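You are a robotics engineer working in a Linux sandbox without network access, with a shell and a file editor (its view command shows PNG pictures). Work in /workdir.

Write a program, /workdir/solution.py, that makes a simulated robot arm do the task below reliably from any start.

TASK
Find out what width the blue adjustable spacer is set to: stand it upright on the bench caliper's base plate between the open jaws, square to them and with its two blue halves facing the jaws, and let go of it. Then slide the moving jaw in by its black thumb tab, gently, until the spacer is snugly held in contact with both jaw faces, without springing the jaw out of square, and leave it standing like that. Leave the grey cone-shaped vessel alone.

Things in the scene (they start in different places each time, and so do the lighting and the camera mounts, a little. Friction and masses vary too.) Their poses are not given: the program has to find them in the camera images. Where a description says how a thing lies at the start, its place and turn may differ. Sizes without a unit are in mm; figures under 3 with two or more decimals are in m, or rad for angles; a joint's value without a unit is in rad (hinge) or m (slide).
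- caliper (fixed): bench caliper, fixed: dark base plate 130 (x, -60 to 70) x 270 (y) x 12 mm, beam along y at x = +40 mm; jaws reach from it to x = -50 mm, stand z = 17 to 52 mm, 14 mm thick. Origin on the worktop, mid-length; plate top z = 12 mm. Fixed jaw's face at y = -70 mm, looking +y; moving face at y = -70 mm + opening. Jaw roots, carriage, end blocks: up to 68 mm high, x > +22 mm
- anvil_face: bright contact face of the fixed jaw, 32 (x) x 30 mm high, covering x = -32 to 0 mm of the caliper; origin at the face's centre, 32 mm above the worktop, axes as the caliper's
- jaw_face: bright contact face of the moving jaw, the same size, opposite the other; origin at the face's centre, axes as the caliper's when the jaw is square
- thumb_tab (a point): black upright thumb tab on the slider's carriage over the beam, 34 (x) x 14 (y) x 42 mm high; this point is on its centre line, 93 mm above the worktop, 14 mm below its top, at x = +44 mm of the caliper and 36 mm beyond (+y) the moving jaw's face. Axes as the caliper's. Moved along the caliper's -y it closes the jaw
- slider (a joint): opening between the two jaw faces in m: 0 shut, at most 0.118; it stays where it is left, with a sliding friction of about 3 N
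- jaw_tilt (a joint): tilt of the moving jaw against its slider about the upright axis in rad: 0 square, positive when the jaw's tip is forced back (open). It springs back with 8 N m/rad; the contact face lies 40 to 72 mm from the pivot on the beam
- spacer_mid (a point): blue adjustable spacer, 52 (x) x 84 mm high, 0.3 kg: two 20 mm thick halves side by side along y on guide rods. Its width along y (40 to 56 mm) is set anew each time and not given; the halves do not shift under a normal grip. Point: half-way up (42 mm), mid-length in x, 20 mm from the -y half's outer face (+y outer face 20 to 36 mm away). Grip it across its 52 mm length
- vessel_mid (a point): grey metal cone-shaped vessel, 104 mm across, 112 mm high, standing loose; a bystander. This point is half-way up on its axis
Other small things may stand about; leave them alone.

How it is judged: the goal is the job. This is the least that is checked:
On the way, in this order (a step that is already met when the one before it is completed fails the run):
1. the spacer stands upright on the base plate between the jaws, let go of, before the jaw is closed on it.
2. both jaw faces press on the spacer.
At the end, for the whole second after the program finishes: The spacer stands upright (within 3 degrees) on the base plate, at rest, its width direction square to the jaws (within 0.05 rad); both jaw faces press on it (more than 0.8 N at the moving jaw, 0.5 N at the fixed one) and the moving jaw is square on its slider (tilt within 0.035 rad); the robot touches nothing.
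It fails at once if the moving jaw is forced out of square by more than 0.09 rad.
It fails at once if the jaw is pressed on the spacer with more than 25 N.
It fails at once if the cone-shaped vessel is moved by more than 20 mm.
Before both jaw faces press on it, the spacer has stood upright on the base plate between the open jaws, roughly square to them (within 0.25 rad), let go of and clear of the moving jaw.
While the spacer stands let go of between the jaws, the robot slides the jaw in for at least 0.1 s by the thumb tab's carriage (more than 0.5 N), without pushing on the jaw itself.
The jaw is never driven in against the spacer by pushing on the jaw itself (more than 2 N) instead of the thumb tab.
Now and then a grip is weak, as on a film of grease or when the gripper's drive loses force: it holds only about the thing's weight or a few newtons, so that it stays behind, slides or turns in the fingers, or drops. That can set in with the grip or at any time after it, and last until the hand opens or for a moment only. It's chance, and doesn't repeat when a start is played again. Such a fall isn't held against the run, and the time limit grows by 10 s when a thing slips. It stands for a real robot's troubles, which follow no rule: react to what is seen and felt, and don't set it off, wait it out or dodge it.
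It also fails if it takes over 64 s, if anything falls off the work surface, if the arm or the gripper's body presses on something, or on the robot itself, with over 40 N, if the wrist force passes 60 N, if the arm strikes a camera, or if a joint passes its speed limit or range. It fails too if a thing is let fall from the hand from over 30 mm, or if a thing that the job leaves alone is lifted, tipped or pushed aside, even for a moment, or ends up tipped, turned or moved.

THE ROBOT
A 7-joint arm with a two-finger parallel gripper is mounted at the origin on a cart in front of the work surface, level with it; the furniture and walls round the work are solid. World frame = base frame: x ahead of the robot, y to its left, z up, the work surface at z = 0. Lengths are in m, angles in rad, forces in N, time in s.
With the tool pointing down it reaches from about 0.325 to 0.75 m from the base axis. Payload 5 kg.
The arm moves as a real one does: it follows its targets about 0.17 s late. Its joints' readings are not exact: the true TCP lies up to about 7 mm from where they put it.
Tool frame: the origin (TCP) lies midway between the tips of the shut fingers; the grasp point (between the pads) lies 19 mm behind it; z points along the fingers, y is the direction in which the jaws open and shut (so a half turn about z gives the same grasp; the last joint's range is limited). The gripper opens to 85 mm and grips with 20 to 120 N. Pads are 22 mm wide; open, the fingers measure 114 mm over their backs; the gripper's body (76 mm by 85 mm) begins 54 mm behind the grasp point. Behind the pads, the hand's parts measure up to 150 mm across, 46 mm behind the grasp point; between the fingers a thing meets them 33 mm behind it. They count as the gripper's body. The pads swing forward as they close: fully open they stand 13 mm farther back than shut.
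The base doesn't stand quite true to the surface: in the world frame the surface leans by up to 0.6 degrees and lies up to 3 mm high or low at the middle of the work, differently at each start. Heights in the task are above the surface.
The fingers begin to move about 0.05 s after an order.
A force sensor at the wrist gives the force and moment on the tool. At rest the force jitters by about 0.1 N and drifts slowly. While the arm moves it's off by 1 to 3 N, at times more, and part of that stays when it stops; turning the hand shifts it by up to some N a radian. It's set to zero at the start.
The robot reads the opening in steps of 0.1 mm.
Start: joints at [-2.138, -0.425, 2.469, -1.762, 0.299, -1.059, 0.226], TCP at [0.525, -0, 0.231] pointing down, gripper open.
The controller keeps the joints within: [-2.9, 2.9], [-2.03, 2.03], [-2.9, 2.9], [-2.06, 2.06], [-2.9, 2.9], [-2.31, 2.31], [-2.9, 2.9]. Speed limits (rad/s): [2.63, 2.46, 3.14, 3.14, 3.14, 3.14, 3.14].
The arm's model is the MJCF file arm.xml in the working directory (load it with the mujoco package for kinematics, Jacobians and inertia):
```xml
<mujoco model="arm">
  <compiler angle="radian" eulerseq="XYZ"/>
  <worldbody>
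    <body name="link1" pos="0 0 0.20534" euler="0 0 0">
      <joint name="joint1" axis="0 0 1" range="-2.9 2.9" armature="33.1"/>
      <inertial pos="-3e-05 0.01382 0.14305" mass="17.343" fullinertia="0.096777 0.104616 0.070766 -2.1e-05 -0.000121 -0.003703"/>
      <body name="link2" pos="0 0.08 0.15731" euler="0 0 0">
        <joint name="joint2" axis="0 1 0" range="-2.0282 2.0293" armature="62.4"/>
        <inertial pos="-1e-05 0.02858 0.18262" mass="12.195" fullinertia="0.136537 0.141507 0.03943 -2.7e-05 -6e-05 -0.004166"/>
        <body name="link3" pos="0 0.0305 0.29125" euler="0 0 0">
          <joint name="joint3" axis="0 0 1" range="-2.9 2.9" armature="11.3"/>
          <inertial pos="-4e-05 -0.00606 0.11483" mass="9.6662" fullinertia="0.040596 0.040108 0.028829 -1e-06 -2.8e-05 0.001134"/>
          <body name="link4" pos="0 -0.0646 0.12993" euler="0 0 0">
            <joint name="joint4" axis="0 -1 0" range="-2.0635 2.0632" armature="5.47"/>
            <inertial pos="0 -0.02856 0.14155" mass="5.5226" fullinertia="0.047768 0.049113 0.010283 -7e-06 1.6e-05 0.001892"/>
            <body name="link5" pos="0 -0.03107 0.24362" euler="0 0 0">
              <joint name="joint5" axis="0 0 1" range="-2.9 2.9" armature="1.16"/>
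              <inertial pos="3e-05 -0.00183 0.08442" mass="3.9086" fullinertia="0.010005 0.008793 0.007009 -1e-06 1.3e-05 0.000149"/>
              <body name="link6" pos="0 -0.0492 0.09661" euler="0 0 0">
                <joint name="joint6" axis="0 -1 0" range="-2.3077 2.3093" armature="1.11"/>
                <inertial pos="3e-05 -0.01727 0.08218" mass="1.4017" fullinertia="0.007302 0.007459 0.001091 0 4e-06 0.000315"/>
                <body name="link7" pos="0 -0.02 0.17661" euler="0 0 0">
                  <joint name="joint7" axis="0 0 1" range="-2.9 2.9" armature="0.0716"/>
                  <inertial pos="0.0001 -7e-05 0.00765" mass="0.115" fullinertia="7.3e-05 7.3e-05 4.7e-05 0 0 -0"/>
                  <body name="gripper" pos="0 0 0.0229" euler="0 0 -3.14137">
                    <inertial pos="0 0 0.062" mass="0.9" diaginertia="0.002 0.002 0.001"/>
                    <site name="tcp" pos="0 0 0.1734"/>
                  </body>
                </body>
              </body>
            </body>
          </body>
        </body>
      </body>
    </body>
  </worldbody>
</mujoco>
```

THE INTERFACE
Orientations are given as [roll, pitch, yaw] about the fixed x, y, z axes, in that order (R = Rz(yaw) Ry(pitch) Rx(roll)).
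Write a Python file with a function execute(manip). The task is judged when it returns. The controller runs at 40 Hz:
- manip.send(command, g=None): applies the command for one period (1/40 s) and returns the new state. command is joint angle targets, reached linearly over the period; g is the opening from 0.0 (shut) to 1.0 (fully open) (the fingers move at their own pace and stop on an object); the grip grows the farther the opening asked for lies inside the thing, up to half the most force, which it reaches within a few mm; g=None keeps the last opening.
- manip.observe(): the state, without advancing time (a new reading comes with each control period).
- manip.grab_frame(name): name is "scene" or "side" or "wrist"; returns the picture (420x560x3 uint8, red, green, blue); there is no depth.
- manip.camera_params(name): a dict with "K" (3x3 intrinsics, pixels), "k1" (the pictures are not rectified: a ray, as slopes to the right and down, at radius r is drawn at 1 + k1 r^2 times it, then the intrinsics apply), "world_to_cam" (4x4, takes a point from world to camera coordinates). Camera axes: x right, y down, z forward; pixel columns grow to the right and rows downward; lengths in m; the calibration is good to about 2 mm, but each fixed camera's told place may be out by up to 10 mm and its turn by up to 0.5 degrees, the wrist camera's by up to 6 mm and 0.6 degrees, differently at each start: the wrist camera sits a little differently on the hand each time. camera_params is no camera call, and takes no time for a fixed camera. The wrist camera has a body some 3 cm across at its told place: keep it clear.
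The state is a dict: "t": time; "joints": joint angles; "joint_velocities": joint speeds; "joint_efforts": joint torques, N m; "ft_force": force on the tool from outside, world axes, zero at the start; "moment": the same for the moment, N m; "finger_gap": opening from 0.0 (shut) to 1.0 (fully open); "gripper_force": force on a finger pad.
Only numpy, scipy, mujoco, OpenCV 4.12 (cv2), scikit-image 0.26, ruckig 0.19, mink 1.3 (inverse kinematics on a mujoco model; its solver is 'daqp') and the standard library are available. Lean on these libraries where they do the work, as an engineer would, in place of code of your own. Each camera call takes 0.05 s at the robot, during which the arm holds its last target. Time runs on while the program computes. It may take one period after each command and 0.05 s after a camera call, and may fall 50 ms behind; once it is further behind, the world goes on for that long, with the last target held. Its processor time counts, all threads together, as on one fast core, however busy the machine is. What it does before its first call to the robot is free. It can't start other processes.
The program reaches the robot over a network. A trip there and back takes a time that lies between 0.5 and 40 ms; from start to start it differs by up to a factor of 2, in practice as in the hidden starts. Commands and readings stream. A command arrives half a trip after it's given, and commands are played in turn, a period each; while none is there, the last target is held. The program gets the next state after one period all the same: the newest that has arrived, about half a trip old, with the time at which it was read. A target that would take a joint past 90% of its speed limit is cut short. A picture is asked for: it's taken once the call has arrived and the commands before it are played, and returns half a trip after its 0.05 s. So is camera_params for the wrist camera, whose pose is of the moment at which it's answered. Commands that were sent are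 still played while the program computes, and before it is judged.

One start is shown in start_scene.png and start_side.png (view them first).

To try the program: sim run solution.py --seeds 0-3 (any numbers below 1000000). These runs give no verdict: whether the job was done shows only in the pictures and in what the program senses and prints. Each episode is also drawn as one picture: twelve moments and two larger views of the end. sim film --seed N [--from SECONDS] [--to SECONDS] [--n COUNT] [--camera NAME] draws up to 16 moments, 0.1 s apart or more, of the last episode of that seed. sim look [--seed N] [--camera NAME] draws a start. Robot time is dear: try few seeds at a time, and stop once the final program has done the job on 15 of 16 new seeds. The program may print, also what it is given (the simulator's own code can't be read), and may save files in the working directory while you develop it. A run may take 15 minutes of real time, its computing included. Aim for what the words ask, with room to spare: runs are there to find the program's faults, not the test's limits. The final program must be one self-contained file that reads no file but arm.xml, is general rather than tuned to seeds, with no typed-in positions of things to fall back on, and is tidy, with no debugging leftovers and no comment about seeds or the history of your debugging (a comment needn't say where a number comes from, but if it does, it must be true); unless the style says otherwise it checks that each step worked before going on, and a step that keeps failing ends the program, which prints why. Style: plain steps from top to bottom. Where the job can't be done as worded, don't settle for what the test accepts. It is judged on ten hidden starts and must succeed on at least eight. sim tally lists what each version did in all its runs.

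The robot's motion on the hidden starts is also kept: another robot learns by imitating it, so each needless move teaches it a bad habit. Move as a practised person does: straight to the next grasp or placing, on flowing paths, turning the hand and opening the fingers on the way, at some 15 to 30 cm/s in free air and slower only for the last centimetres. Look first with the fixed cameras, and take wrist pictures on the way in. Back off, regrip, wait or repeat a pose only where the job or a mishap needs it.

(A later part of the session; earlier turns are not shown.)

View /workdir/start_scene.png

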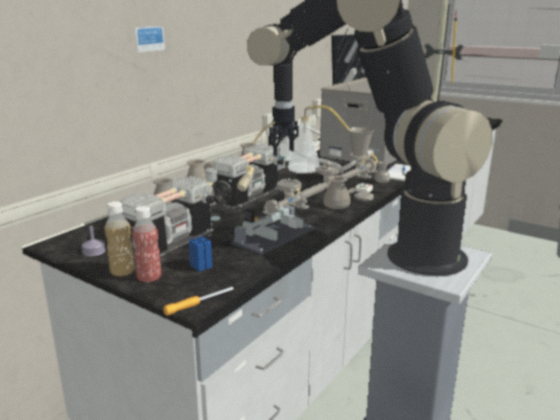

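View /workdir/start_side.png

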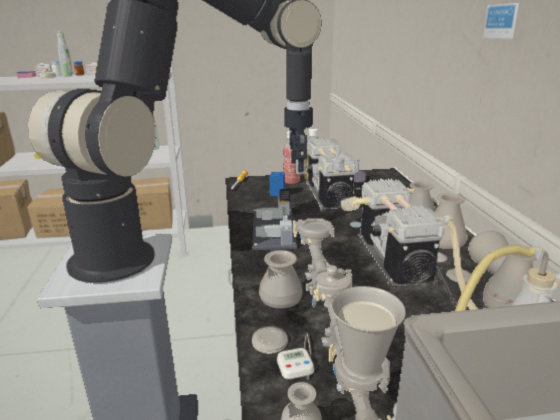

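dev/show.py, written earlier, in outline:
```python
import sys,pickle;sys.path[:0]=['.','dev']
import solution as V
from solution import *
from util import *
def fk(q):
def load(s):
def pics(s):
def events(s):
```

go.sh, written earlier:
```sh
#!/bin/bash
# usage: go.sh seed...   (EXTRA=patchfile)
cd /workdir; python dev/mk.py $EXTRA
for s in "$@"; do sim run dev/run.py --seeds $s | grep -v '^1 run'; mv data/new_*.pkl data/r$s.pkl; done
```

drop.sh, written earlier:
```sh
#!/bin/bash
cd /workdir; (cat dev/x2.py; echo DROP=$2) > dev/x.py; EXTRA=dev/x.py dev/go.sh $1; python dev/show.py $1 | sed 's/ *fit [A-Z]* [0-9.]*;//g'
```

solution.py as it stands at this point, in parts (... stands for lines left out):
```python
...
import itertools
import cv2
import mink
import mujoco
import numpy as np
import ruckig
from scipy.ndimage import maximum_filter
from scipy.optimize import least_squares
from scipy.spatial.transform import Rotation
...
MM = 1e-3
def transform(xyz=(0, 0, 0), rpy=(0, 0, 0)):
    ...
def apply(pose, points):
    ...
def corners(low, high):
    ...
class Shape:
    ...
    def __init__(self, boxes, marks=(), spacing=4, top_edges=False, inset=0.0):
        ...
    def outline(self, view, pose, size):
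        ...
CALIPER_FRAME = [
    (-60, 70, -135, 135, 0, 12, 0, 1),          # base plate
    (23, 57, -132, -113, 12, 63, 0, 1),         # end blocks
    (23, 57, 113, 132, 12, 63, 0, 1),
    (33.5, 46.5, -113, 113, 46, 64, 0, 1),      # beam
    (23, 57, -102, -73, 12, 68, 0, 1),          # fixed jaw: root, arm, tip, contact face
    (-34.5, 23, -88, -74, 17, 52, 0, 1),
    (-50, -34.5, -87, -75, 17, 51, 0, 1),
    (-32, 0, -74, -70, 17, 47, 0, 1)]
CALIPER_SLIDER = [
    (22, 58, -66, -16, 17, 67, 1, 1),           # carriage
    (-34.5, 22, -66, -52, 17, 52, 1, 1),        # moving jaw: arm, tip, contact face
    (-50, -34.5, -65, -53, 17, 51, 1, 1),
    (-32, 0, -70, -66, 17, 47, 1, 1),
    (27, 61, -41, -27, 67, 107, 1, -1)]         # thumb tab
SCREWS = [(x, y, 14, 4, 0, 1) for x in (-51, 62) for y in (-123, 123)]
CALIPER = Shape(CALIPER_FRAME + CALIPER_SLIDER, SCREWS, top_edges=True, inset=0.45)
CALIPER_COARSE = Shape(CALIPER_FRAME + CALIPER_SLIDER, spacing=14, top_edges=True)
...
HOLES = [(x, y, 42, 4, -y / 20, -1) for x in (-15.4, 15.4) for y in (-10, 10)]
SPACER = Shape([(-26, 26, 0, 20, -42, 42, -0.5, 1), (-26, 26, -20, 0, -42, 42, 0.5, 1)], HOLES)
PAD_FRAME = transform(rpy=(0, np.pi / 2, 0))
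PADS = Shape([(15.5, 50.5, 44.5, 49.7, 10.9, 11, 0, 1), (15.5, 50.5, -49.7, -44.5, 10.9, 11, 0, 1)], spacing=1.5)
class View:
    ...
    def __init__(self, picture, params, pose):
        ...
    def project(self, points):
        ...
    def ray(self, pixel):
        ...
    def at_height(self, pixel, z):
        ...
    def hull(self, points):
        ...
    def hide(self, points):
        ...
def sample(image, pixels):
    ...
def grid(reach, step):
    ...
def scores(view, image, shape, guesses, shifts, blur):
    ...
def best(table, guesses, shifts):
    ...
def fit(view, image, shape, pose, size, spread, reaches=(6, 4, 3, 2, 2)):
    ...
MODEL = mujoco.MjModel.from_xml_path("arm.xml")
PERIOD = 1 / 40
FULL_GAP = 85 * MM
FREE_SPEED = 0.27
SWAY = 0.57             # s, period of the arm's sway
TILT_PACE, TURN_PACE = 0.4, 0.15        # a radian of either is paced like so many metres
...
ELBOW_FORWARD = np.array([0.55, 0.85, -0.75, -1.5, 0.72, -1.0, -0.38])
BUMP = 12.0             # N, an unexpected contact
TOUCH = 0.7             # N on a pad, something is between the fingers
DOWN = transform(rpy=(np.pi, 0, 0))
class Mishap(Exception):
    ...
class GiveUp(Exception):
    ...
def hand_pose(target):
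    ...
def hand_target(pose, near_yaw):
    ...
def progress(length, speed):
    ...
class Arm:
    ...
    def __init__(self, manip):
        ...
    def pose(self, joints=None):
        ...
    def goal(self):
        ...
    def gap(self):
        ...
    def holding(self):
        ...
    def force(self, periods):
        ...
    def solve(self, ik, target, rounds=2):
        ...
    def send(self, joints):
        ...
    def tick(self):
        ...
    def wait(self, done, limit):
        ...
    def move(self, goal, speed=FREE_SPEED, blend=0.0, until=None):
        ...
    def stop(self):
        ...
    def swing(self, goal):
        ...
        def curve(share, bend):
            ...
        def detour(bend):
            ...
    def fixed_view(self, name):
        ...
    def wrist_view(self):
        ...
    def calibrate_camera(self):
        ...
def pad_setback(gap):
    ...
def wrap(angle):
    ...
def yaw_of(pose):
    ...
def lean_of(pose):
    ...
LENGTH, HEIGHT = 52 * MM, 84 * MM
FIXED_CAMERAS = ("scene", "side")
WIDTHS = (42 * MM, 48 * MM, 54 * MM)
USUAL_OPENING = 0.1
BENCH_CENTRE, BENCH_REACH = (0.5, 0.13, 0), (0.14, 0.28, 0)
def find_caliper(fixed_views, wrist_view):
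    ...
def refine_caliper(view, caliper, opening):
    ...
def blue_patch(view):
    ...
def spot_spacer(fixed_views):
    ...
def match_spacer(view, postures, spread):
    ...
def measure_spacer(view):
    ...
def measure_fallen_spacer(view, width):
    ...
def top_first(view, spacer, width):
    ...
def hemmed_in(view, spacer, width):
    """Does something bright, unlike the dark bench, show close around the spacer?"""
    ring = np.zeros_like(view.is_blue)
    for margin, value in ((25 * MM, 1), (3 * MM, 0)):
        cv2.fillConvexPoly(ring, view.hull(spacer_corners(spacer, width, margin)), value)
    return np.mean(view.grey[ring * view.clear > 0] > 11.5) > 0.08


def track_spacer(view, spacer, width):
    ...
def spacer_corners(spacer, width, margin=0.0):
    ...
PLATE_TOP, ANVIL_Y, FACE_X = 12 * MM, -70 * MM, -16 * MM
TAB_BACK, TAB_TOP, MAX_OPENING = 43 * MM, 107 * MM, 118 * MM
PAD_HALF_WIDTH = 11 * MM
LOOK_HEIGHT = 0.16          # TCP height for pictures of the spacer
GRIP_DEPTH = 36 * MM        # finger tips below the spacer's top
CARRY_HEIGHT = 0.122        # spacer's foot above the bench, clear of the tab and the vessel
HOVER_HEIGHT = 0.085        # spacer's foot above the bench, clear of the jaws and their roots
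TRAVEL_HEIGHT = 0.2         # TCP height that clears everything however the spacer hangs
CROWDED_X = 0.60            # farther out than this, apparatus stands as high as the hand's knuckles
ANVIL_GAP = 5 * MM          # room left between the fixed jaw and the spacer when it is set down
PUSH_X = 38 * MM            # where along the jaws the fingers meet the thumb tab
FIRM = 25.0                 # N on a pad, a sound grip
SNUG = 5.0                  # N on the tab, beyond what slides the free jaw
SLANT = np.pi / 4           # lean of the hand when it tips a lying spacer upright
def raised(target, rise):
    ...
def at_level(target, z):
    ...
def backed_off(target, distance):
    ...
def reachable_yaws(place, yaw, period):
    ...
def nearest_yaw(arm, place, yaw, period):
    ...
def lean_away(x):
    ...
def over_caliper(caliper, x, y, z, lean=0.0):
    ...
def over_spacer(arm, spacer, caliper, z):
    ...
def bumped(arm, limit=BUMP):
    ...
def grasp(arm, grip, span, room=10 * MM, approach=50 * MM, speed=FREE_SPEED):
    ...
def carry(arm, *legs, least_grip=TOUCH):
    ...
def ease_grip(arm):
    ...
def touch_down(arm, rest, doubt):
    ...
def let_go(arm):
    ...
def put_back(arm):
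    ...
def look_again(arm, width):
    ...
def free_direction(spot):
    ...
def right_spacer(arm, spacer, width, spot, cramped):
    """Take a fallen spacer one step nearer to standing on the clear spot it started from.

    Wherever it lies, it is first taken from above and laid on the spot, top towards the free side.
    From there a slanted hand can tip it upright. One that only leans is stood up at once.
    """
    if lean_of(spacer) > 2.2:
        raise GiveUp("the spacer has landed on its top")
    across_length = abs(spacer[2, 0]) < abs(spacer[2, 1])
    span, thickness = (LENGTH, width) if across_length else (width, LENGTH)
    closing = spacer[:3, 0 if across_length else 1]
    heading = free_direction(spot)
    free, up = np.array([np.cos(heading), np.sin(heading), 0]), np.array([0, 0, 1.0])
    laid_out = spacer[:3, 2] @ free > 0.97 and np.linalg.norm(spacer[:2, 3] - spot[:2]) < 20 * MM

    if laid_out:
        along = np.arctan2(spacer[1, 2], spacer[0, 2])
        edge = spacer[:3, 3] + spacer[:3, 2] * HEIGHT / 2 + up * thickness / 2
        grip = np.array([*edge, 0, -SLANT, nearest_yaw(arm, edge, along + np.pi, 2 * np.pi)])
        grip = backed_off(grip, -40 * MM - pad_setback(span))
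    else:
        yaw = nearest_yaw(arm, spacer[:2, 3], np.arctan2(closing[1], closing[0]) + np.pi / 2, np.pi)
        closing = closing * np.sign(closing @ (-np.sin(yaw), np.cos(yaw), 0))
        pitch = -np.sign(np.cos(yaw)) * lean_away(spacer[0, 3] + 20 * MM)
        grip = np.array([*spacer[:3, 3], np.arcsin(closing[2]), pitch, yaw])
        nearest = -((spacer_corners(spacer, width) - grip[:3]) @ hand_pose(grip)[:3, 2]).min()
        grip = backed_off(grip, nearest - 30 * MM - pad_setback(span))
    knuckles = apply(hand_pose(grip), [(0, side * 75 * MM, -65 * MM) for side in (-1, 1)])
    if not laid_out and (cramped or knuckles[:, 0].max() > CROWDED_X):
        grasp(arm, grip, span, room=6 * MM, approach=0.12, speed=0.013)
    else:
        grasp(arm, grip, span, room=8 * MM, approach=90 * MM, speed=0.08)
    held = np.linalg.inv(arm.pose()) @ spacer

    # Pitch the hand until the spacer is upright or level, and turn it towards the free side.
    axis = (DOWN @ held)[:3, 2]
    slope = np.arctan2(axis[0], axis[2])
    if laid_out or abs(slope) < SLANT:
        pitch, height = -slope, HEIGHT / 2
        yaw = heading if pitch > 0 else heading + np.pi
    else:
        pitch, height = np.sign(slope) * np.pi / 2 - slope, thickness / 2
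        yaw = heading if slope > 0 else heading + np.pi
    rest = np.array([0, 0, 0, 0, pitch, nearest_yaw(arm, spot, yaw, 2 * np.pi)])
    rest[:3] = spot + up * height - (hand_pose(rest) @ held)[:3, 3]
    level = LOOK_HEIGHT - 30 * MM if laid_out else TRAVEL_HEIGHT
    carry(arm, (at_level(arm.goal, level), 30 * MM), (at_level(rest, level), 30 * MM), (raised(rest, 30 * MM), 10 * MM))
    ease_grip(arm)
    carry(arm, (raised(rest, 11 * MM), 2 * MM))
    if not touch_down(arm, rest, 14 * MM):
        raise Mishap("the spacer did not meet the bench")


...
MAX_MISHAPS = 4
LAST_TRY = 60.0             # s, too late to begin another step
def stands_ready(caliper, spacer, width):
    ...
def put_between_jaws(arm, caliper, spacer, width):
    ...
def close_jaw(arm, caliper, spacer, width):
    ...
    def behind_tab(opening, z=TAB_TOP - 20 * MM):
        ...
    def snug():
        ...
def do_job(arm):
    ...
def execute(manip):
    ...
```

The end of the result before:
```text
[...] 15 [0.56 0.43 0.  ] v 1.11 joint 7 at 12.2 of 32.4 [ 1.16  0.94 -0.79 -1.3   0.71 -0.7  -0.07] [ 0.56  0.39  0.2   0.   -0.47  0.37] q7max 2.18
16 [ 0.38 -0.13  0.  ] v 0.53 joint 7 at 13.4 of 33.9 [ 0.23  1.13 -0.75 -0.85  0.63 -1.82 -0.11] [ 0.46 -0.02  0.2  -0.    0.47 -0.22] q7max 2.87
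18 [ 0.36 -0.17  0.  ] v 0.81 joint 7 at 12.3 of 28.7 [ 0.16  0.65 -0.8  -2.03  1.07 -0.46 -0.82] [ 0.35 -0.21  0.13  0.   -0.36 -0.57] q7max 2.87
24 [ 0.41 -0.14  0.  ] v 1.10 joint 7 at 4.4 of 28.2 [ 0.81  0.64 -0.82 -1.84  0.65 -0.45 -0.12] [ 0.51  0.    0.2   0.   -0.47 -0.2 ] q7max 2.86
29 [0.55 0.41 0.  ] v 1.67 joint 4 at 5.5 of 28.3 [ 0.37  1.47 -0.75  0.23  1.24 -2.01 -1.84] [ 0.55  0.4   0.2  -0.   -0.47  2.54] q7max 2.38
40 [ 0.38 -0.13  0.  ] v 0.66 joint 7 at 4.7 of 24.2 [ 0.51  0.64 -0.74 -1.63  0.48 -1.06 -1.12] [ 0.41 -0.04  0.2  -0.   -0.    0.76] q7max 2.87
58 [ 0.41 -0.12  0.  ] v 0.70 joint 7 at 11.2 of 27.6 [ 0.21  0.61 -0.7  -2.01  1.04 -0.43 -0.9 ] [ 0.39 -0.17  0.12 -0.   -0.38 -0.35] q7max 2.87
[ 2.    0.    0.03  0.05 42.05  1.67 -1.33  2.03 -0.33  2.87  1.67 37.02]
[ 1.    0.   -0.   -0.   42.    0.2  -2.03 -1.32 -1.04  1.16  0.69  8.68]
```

```bash
cd /workdir && python - <<'E'
s=open('solution.py').read()
def R(a,b):
    global s
    assert s.count(a)==1,(a,s.count(a)); s=s.replace(a,b)
R('''    carry(arm, (at_level(arm.goal, level), 30 * MM), (at_level(rest, level), 30 * MM), (raised(rest, 30 * MM), 10 * MM))
''','''    over_spot = np.array([*rest[:2], level, 0, 0, rest[5]])
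    carry(arm, (at_level(arm.goal, level), 30 * MM), (over_spot, 30 * MM), (raised(rest, 30 * MM), 10 * MM))
''')
open('solution.py','w').write(s)
E
python dev/kt5.py && dev/drop.sh 3 1.15
```

```text
8 [ 0.37 -0.15  0.  ] v 0.91 joint 6 at 19.0 of 26.7 [ 0.32  0.99 -1.23 -2.03  1.63 -0.96 -1.48] [ 0.37 -0.16  0.13  0.   -0.42 -0.28] q7max 2.87
16 [ 0.38 -0.13  0.  ] v 1.28 joint 6 at 26.1 of 34.2 [ 0.15  1.01 -1.22 -2.03  1.68 -1.2  -1.99] [ 0.38 -0.13  0.13  0.   -0.49  0.09] q7max 2.87
18 [ 0.36 -0.17  0.  ] v 0.84 joint 6 at 18.7 of 26.4 [ 0.23  0.94 -1.18 -2.03  1.61 -0.92 -1.53] [ 0.36 -0.18  0.13  0.   -0.43 -0.3 ] q7max 2.87
24 [ 0.41 -0.14  0.  ] v 0.75 joint 7 at 13.6 of 28.3 [ 0.23  0.63 -0.7  -2.01  1.07 -0.42 -0.88] [ 0.4  -0.16  0.12 -0.   -0.38 -0.36] q7max 2.86
25 [0.38 0.35 0.  ] v 0.88 joint 7 at 14.8 of 22.8 [ 1.45  0.7  -0.59 -1.93  0.45 -0.22  0.2 ] [ 0.38  0.35  0.13  0.   -0.47  0.43] q7max 2.09
40 [ 0.38 -0.13  0.  ] v 0.89 joint 6 at 14.9 of 22.7 [ 0.37  0.96 -1.2  -2.03  1.61 -0.93 -1.5 ] [ 0.38 -0.13  0.13  0.   -0.42 -0.19] q7max 2.87
58 [ 0.41 -0.12  0.  ] v 0.70 joint 7 at 11.3 of 26.0 [ 0.21  0.61 -0.7  -2.01  1.04 -0.43 -0.9 ] [ 0.39 -0.17  0.12 -0.   -0.38 -0.35] q7max 2.87
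59 [0.41 0.34 0.  ] v 0.81 joint 7 at 15.8 of 23.9 [ 1.43  0.74 -0.61 -1.89  0.46 -0.24  0.26] [ 0.4   0.34  0.13  0.   -0.48  0.35] q7max 2.08
[ 2.    0.    0.01  0.01 42.03  1.28 -1.37  2.03 -0.17  2.87  1.72 35.85]
[ 1.    0.   -0.   -0.   42.    0.23 -2.03 -1.32 -1.07  1.22  0.75  8.7 ]
seed 3: ran (60.69 s, 1.43 s of it while the program computed)
  peaks (forces smoothed over 0.04 s; joint_speed as a share of its limit): {'wrist_N': 9.79, 'joint_speed': 0.71}
  printed:
    Mishap: the grip on the spacer gave way.
    The spacer is set to 48.1 mm by the caliper (47.3 mm by the camera alone).
seed 3 drawn, picture: /workdir/pics/film_39_3.png

find_caliper    0.22-0.62 [448.0 32.5 0.0|0.000 0.000 0.000]
spot_spacer     0.62-0.68 [498.2 368.2 40.2|0.000 0.000 2.618]
measure_spacer  3.83-3.88 [490.8 379.1 34.1|-0.009 0.013 2.585] 0.0473
grasp           3.88-5.65 
put_back        6.90-7.22
measure_fallen_spacer 8.10-8.30 [564.9 236.8 17.9|1.867 1.545 1.016]
measure_fallen_spacer 9.71-9.84 [561.3 237.9 19.1|2.368 1.555 1.512]
look_again      7.22-9.84 [561.3 237.9 19.1|2.368 1.555 1.512] False
grasp           9.84-13.02 
touch_down      19.22-21.34 True
right_spacer    9.84-21.34 
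put_back        21.34-21.54
measure_fallen_spacer 23.62-23.74 [490.1 379.0 17.2|1.917 1.560 1.214]
measure_fallen_spacer 24.72-24.84 [490.2 379.8 18.1|-2.552 1.551 -0.114]
look_again      21.54-24.84 [490.2 379.8 18.1|-2.552 1.551 -0.114] False
grasp           24.84-31.59 
touch_down      39.02-40.82 True
right_spacer    24.84-40.82 
put_back        40.82-41.02
measure_fallen_spacer 43.55-43.75 [490.3 381.2 32.9|-0.005 -0.002 2.440]
look_again      41.02-43.75 [490.3 381.2 32.9|-0.005 -0.002 2.440] True
grasp           43.75-46.17
track_spacer    49.27-49.27 [431.2 4.6 130.5|-0.015 -0.001 0.005]
refine_caliper  49.27-49.33 [444.1 36.3 -8.8|0.002 -0.006 -0.022] 0.1000
touch_down      50.66-51.71 True
track_spacer    51.76-51.76 [426.6 -5.0 47.1|0.006 -0.016 -0.023]
put_between_jaws 43.75-51.76 [426.6 -5.0 47.1|0.006 -0.016 -0.023] [444.1 36.3 -8.8|0.002 -0.006 -0.022]
close_jaw       51.76-59.16
track_spacer    59.32-59.32 [426.3 -9.5 42.4|0.007 -0.020 -0.035]
refine_caliper  59.32-59.39 [444.8 35.8 -7.6|0.003 -0.011 -0.023] 0.0481
```

```bash
cd /workdir && sim film --seed 3 --from 9 --to 46 --n 16 --camera scene
```

View /workdir/a.png

```text
picture: /workdir/pics/part_9_3.png
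```

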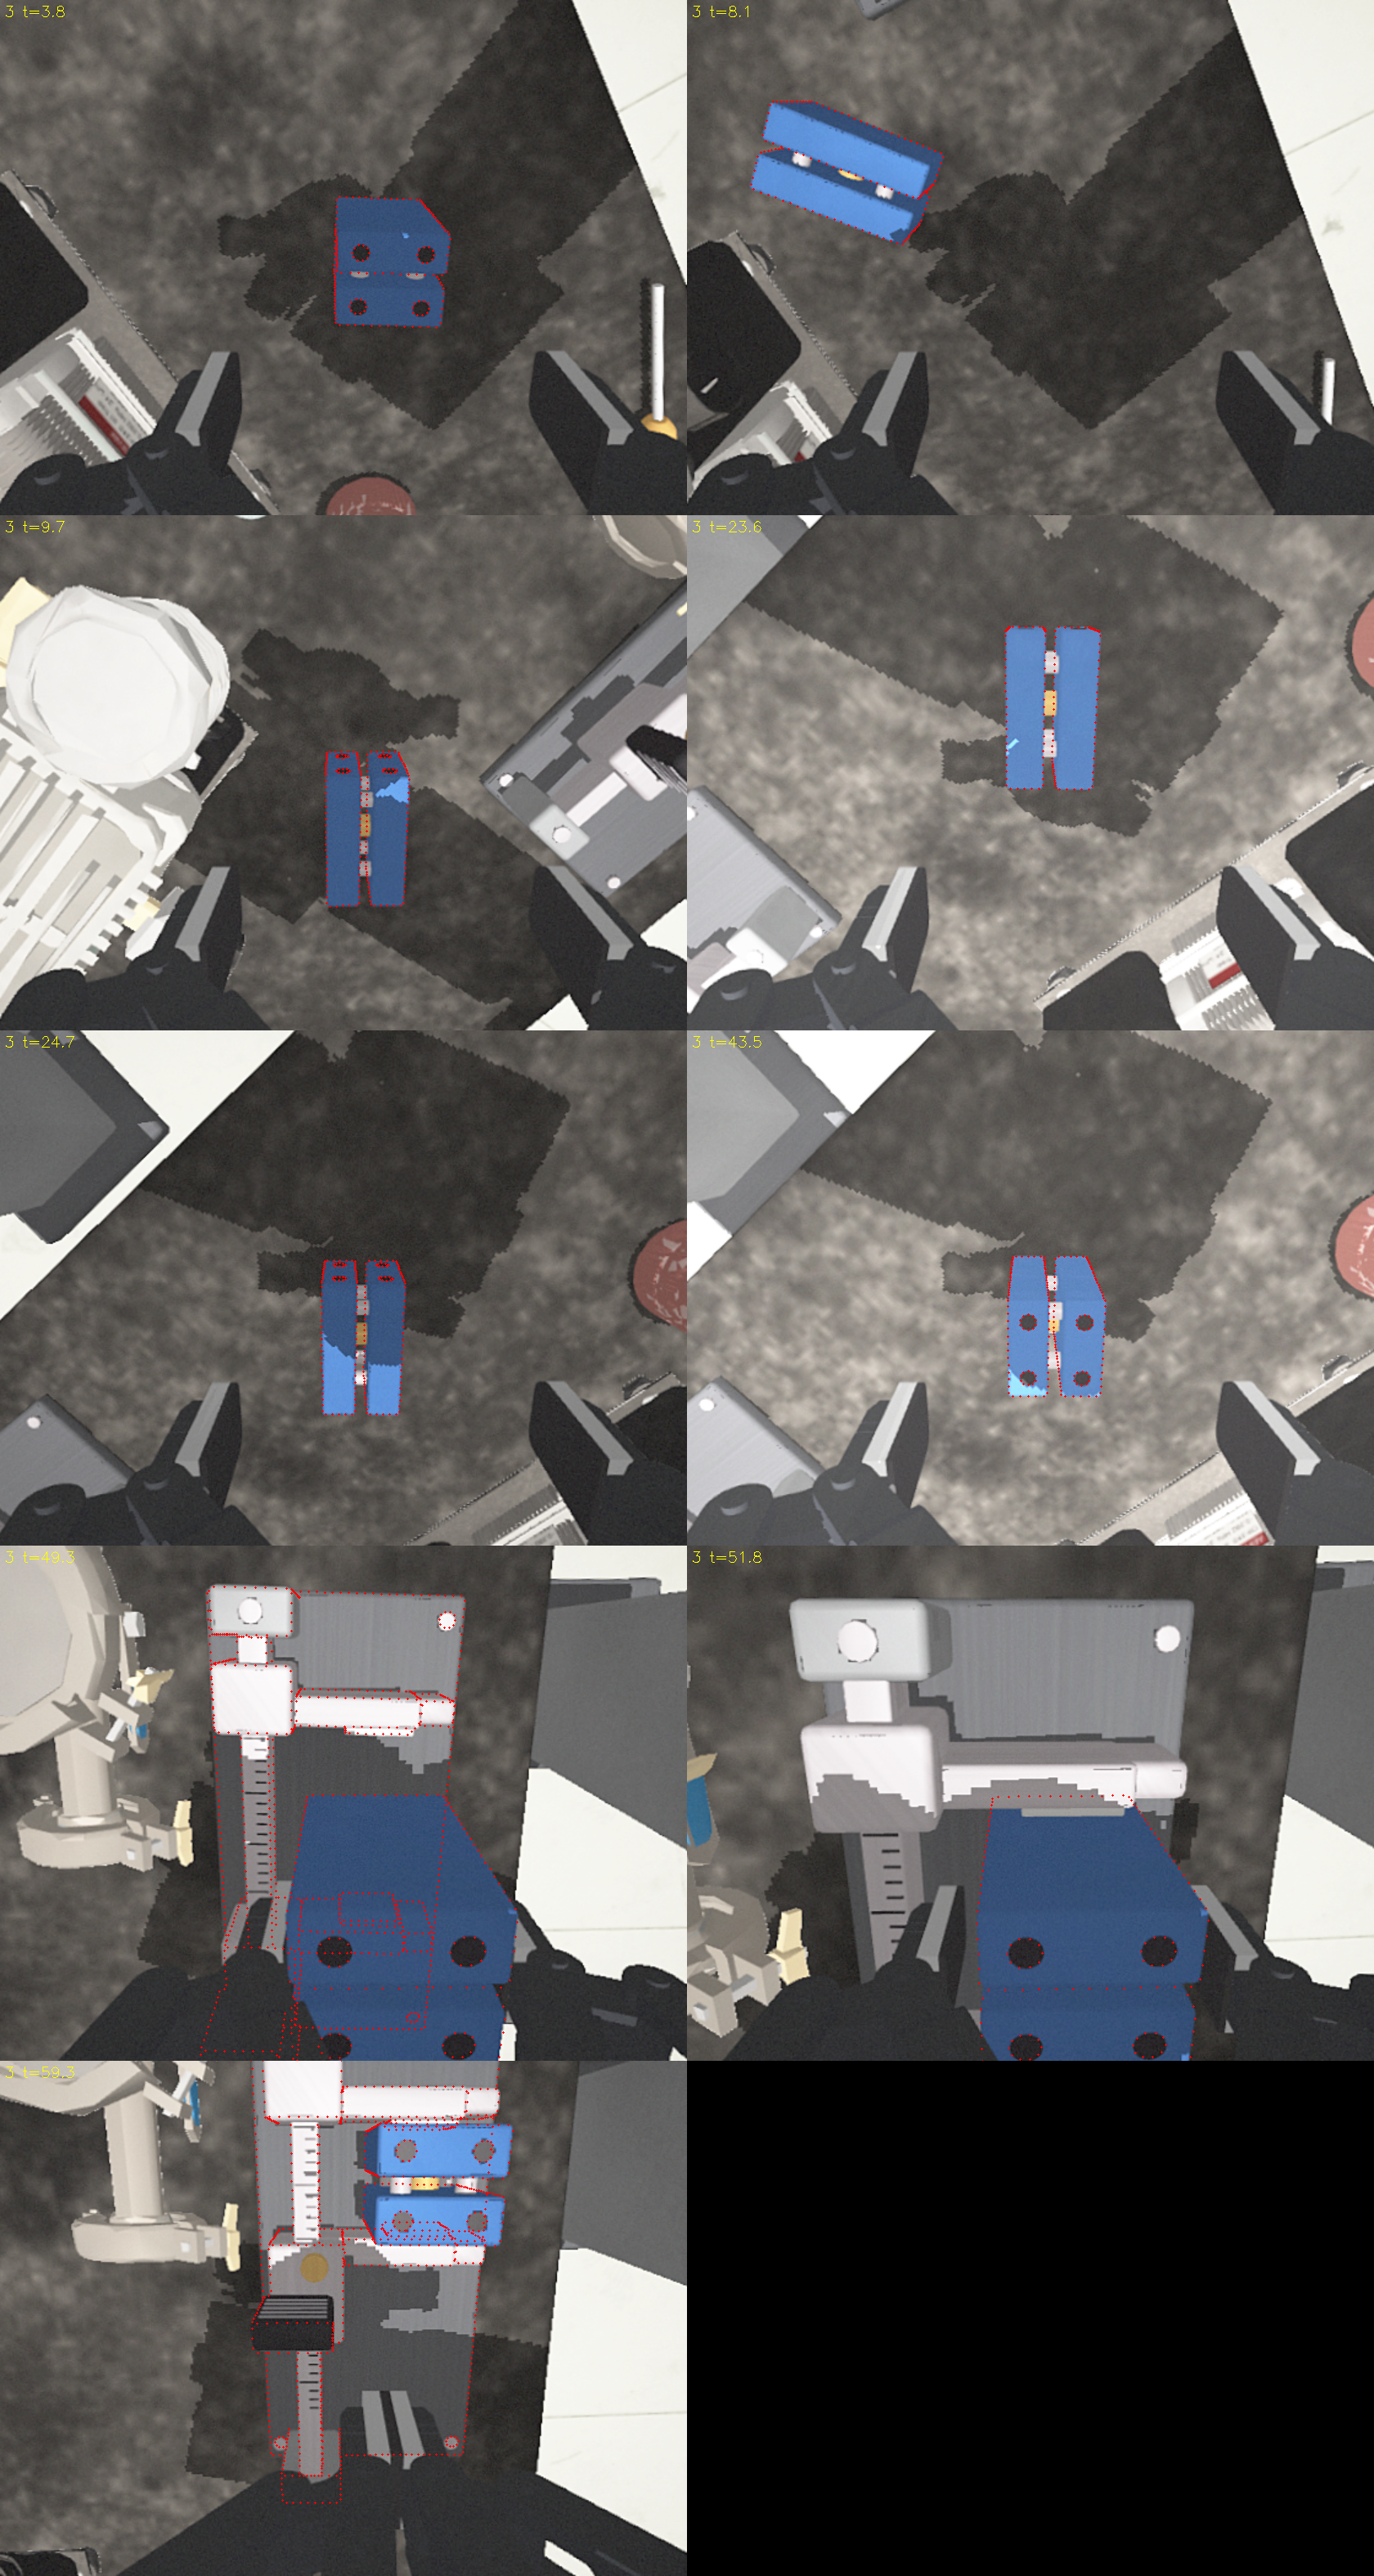

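```bash
cd /workdir && python - <<'E'
s=open('solution.py').read()
a="    return np.mean(view.grey[ring * view.clear > 0] > 11.5) > 0.08\n"
assert a in s
s=s.replace(a,"""    around = view.grey[ring * view.clear > 0]
    return np.mean(around > max(11.5, 1.35 * np.median(around))) > 0.08
""")
open('solution.py','w').write(s)
E
dev/drop.sh 2 2.7
```

View /workdir/a.png

```text
seed 2: ran (47.03 s, 1.29 s of it while the program computed)
  peaks (forces smoothed over 0.04 s; joint_speed as a share of its limit): {'wrist_N': 15.53, 'joint_speed': 0.74}
  printed:
    Mishap: the grip on the spacer gave way.
    The spacer is set to 51.8 mm by the caliper (51.6 mm by the camera alone).
seed 2 drawn, picture: /workdir/pics/film_40_2.png

find_caliper    0.22-0.52 [454.5 169.0 0.0|0.000 0.000 -0.240]
spot_spacer     0.52-0.58 [424.8 -146.1 37.9|0.000 0.000 2.094]
measure_spacer  3.59-3.64 [429.6 -166.0 30.7|-0.007 -0.006 2.104] 0.0516
grasp           3.64-5.44 
put_back        8.27-8.59
measure_fallen_spacer 10.00-10.18 [438.0 180.5 53.2|0.773 0.011 2.872]
measure_fallen_spacer 11.12-11.28 [437.6 180.5 52.7|0.772 -0.001 2.879]
look_again      8.59-11.32 [437.6 180.5 52.7|0.772 -0.001 2.879] True
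grasp           11.32-21.60 
touch_down      26.05-27.62 True
right_spacer    11.32-27.62 
put_back        27.62-27.82
measure_fallen_spacer 30.38-30.59 [428.7 -168.5 31.0|-0.007 -0.001 2.772]
look_again      27.82-30.59 [428.7 -168.5 31.0|-0.007 -0.001 2.772] False
grasp           30.59-32.39
track_spacer    35.25-35.25 [431.3 143.7 130.8|-0.001 0.002 -0.239]
refine_caliper  35.25-35.34 [454.3 162.1 -6.6|0.000 -0.000 -0.247] 0.0980
touch_down      36.67-38.04 True
track_spacer    38.09-38.09 [429.2 127.8 48.5|0.006 -0.000 -0.250]
put_between_jaws 30.59-38.09 [429.2 127.8 48.5|0.006 -0.000 -0.250] [454.3 162.1 -6.6|0.000 -0.000 -0.247]
close_jaw       38.09-45.52
track_spacer    45.67-45.67 [426.5 123.4 44.1|0.009 -0.003 -0.259]
refine_caliper  45.67-45.73 [454.3 161.2 -6.4|0.001 0.002 -0.247] 0.0518
```

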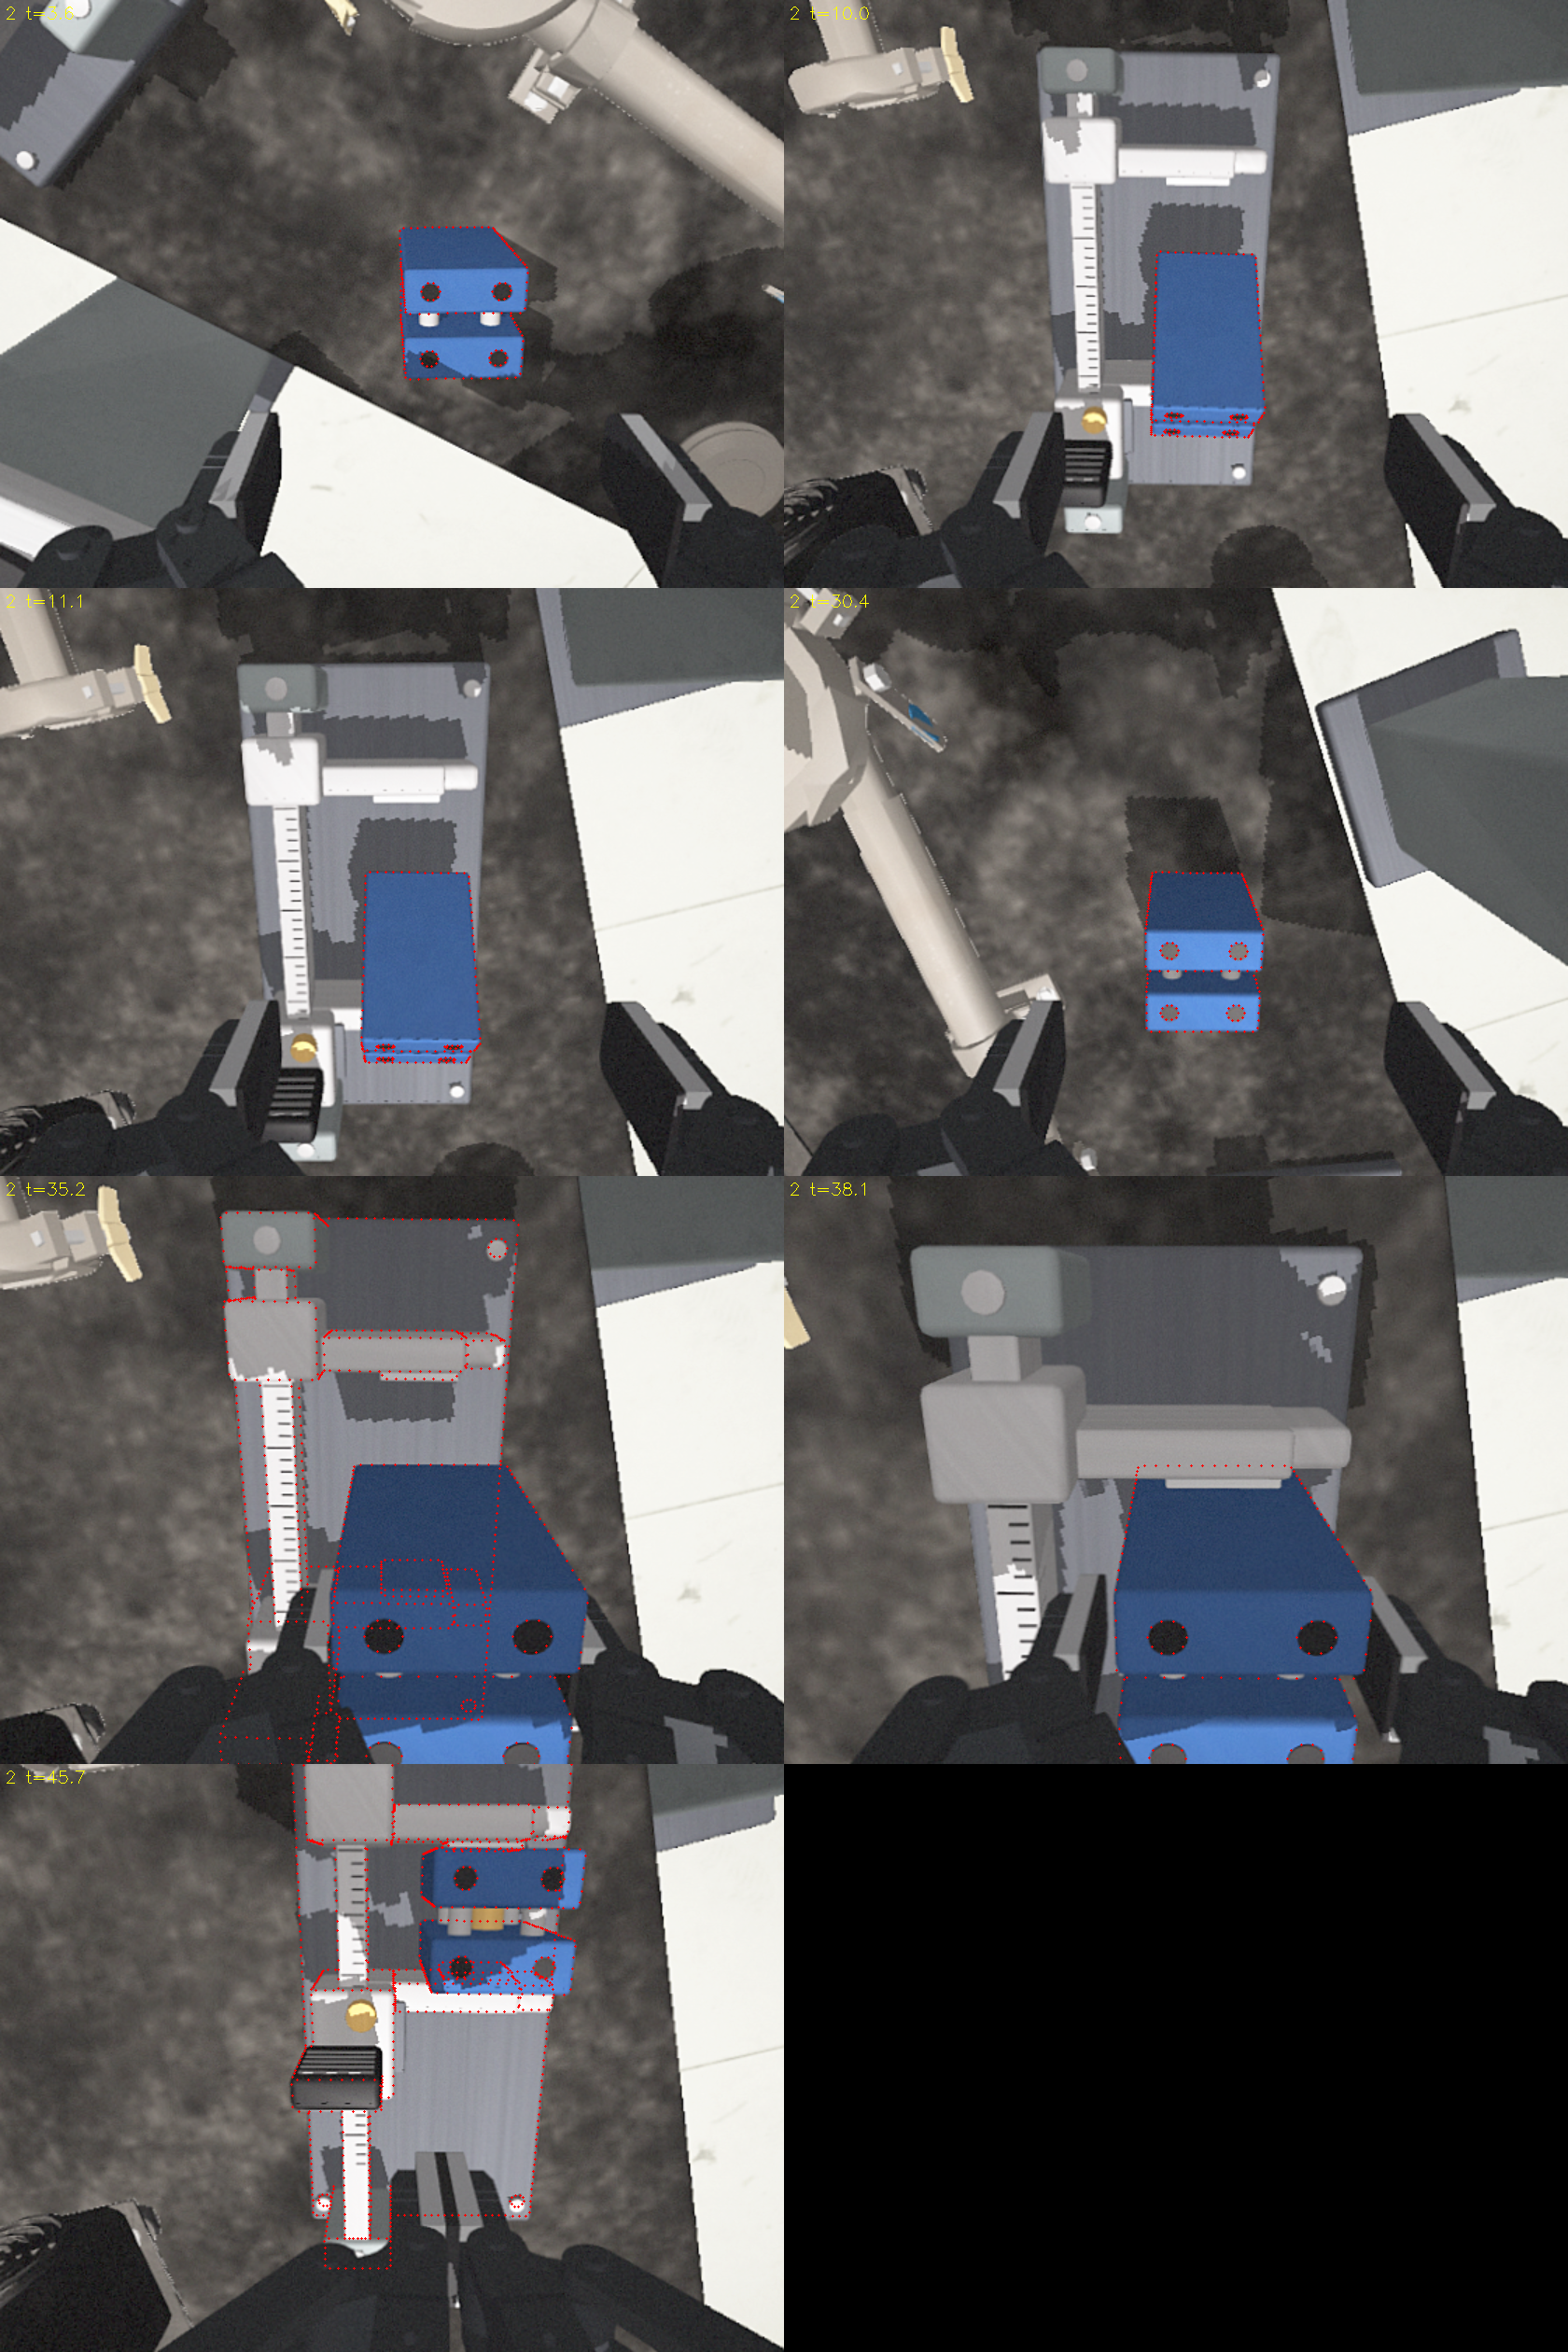

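```bash
cd /workdir && (sed 's/gap+1.1e-3/gap+.65e-3/' dev/x2.py; cat <<'E'
DROP=0.4
_cj=close_jaw;_dj=do_job;_k={}
def close_jaw(arm,c,s,w):
    _k.update(c=c,w=w);return _cj(arm,c,s,w)
def do_job(arm):
    _dj(arm);c,w=_k['c'],_k['w']
    lean=lean_away(apply(c,[(PUSH_X,0.03,0),(PUSH_X,0.11,0)])[:,0].max())
    b=lambda o,z=TAB_TOP-20*MM:over_caliper(c,PUSH_X,ANVIL_Y+o+TAB_BACK+PAD_HALF_WIDTH,z,lean)
    arm.move(b(w+10*MM,.135));arm.move(b(w+10*MM));arm.move(b(w+4*MM),.01);arm.wait(lambda:False,.6)
    f0=arm.force(10)@c[:3,1];print('probe from',arm.state['t'])
    arm.move(b(w-9*MM),.001,until=lambda:arm.force(2)@c[:3,1]>f0+11)
    arm.move(b(w+8*MM))
E
) > dev/x.py; EXTRA=dev/x.py dev/go.sh 71;  python dev/show.py 71 | sed 's/ *fit [A-Z]* [0-9.]*;//g'; python - <<'E'
import sys;sys.path[:0]=['.','dev']
from show import *
log,fr,ev=load(71);C=[e for e in ev if e[0]=='fit' and e[4]=='CALIPER'][-2][5][1]
t=np.array([l[2]['t'] for l in log]);F=np.array([l[2]['ft_force'] for l in log])@C[:3,1];y=np.array([(fk(l[2]['joints'])[:3,3]-C[:3,3])@C[:3,1] for l in log])*1000+16
cj=[e for e in ev if e[0]=='close_jaw'][0]
for a,b in((cj[1],cj[2]),(cj[2],99)):
    k=np.flatnonzero((t>a)&(t<b));p=k[F[k].argmax()]
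    print(' '.join('%.2f:%.1f'%(y[i],F[i]) for i in range(p-(70 if a==cj[1] else 70),p+14,2)),'\n')
E
```

```text
seed 71: ran (39.59 s, 0.76 s of it while the program computed)
  peaks (forces smoothed over 0.04 s; joint_speed as a share of its limit): {'wrist_N': 17.38, 'joint_speed': 0.64}
  printed:
    Mishap: the grip on the spacer gave way.
    The spacer is set to 43.4 mm by the caliper (42.8 mm by the camera alone).
    probe from 29.8167
seed 71 drawn, picture: /workdir/pics/film_41_71.png

find_caliper    0.22-0.61 [480.5 266.5 0.0|0.000 0.000 0.000]
spot_spacer     0.61-0.61 [422.0 -214.0 42.5|0.000 0.000 2.793]
measure_spacer  3.58-3.63 [426.3 -214.7 34.6|0.003 0.006 2.771] 0.0428
grasp           3.63-5.41 
touch_down      6.71-9.51 True
put_back        5.88-9.51
measure_fallen_spacer 11.04-11.17 [426.2 -213.7 34.0|-0.005 -0.007 -0.369]
look_again      9.51-11.17 [426.2 -213.7 34.0|-0.005 -0.007 -0.369] False
grasp           11.17-12.94
track_spacer    16.29-16.29 [464.3 236.5 131.5|-0.009 -0.004 -0.001]
refine_caliper  16.29-16.36 [476.3 269.1 -8.8|-0.001 -0.003 0.003] 0.0960
touch_down      17.68-18.91 True
track_spacer    18.96-18.96 [460.1 225.6 46.7|-0.001 -0.005 0.007]
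put_between_jaws 11.17-18.96 [460.1 225.6 46.7|-0.001 -0.005 0.007] [476.3 269.1 -8.8|-0.001 -0.003 0.003]
close_jaw       18.96-26.48
track_spacer    26.62-26.62 [458.9 220.6 41.6|-0.003 -0.009 -0.008]
refine_caliper  26.62-26.69 [476.8 268.3 -8.5|-0.000 -0.004 0.002] 0.0434
51.03:2.6 50.47:2.5 49.99:2.6 49.48:2.7 48.92:2.8 48.35:2.7 47.75:2.7 47.16:2.7 46.63:2.5 46.18:2.6 45.81:2.9 45.52:3.1 45.26:2.9 45.04:3.3 44.82:3.2 44.62:3.2 44.38:3.2 44.14:3.1 43.92:3.1 43.72:3.3 43.51:3.3 43.27:3.1 43.03:3.2 42.80:3.3 42.57:3.2 42.35:3.1 42.14:3.9 42.04:4.6 41.91:5.0 41.78:5.6 41.65:6.2 41.52:6.8 41.39:7.3 41.26:7.8 41.12:8.4 41.00:8.6 41.00:6.5 41.01:6.0 41.02:5.9 41.03:4.7 41.15:2.0 41.47:0.7 

41.66:6.4 41.63:6.5 41.60:6.7 41.56:6.8 41.53:6.9 41.50:7.1 41.47:7.2 41.45:7.4 41.41:7.5 41.37:7.6 41.35:7.7 41.31:7.9 41.28:7.9 41.25:8.0 41.22:8.1 41.19:8.2 41.16:8.3 41.12:8.5 41.09:8.6 41.07:8.9 41.03:9.1 40.99:9.0 40.96:9.2 40.94:9.4 40.90:9.5 40.87:9.7 40.85:9.7 40.81:10.0 40.77:10.1 40.75:10.2 40.71:10.3 40.68:10.5 40.65:10.6 40.61:10.7 40.58:10.9 40.55:11.1 40.58:8.8 40.60:7.4 40.61:6.4 40.61:6.1 40.74:4.3 41.10:2.6
```

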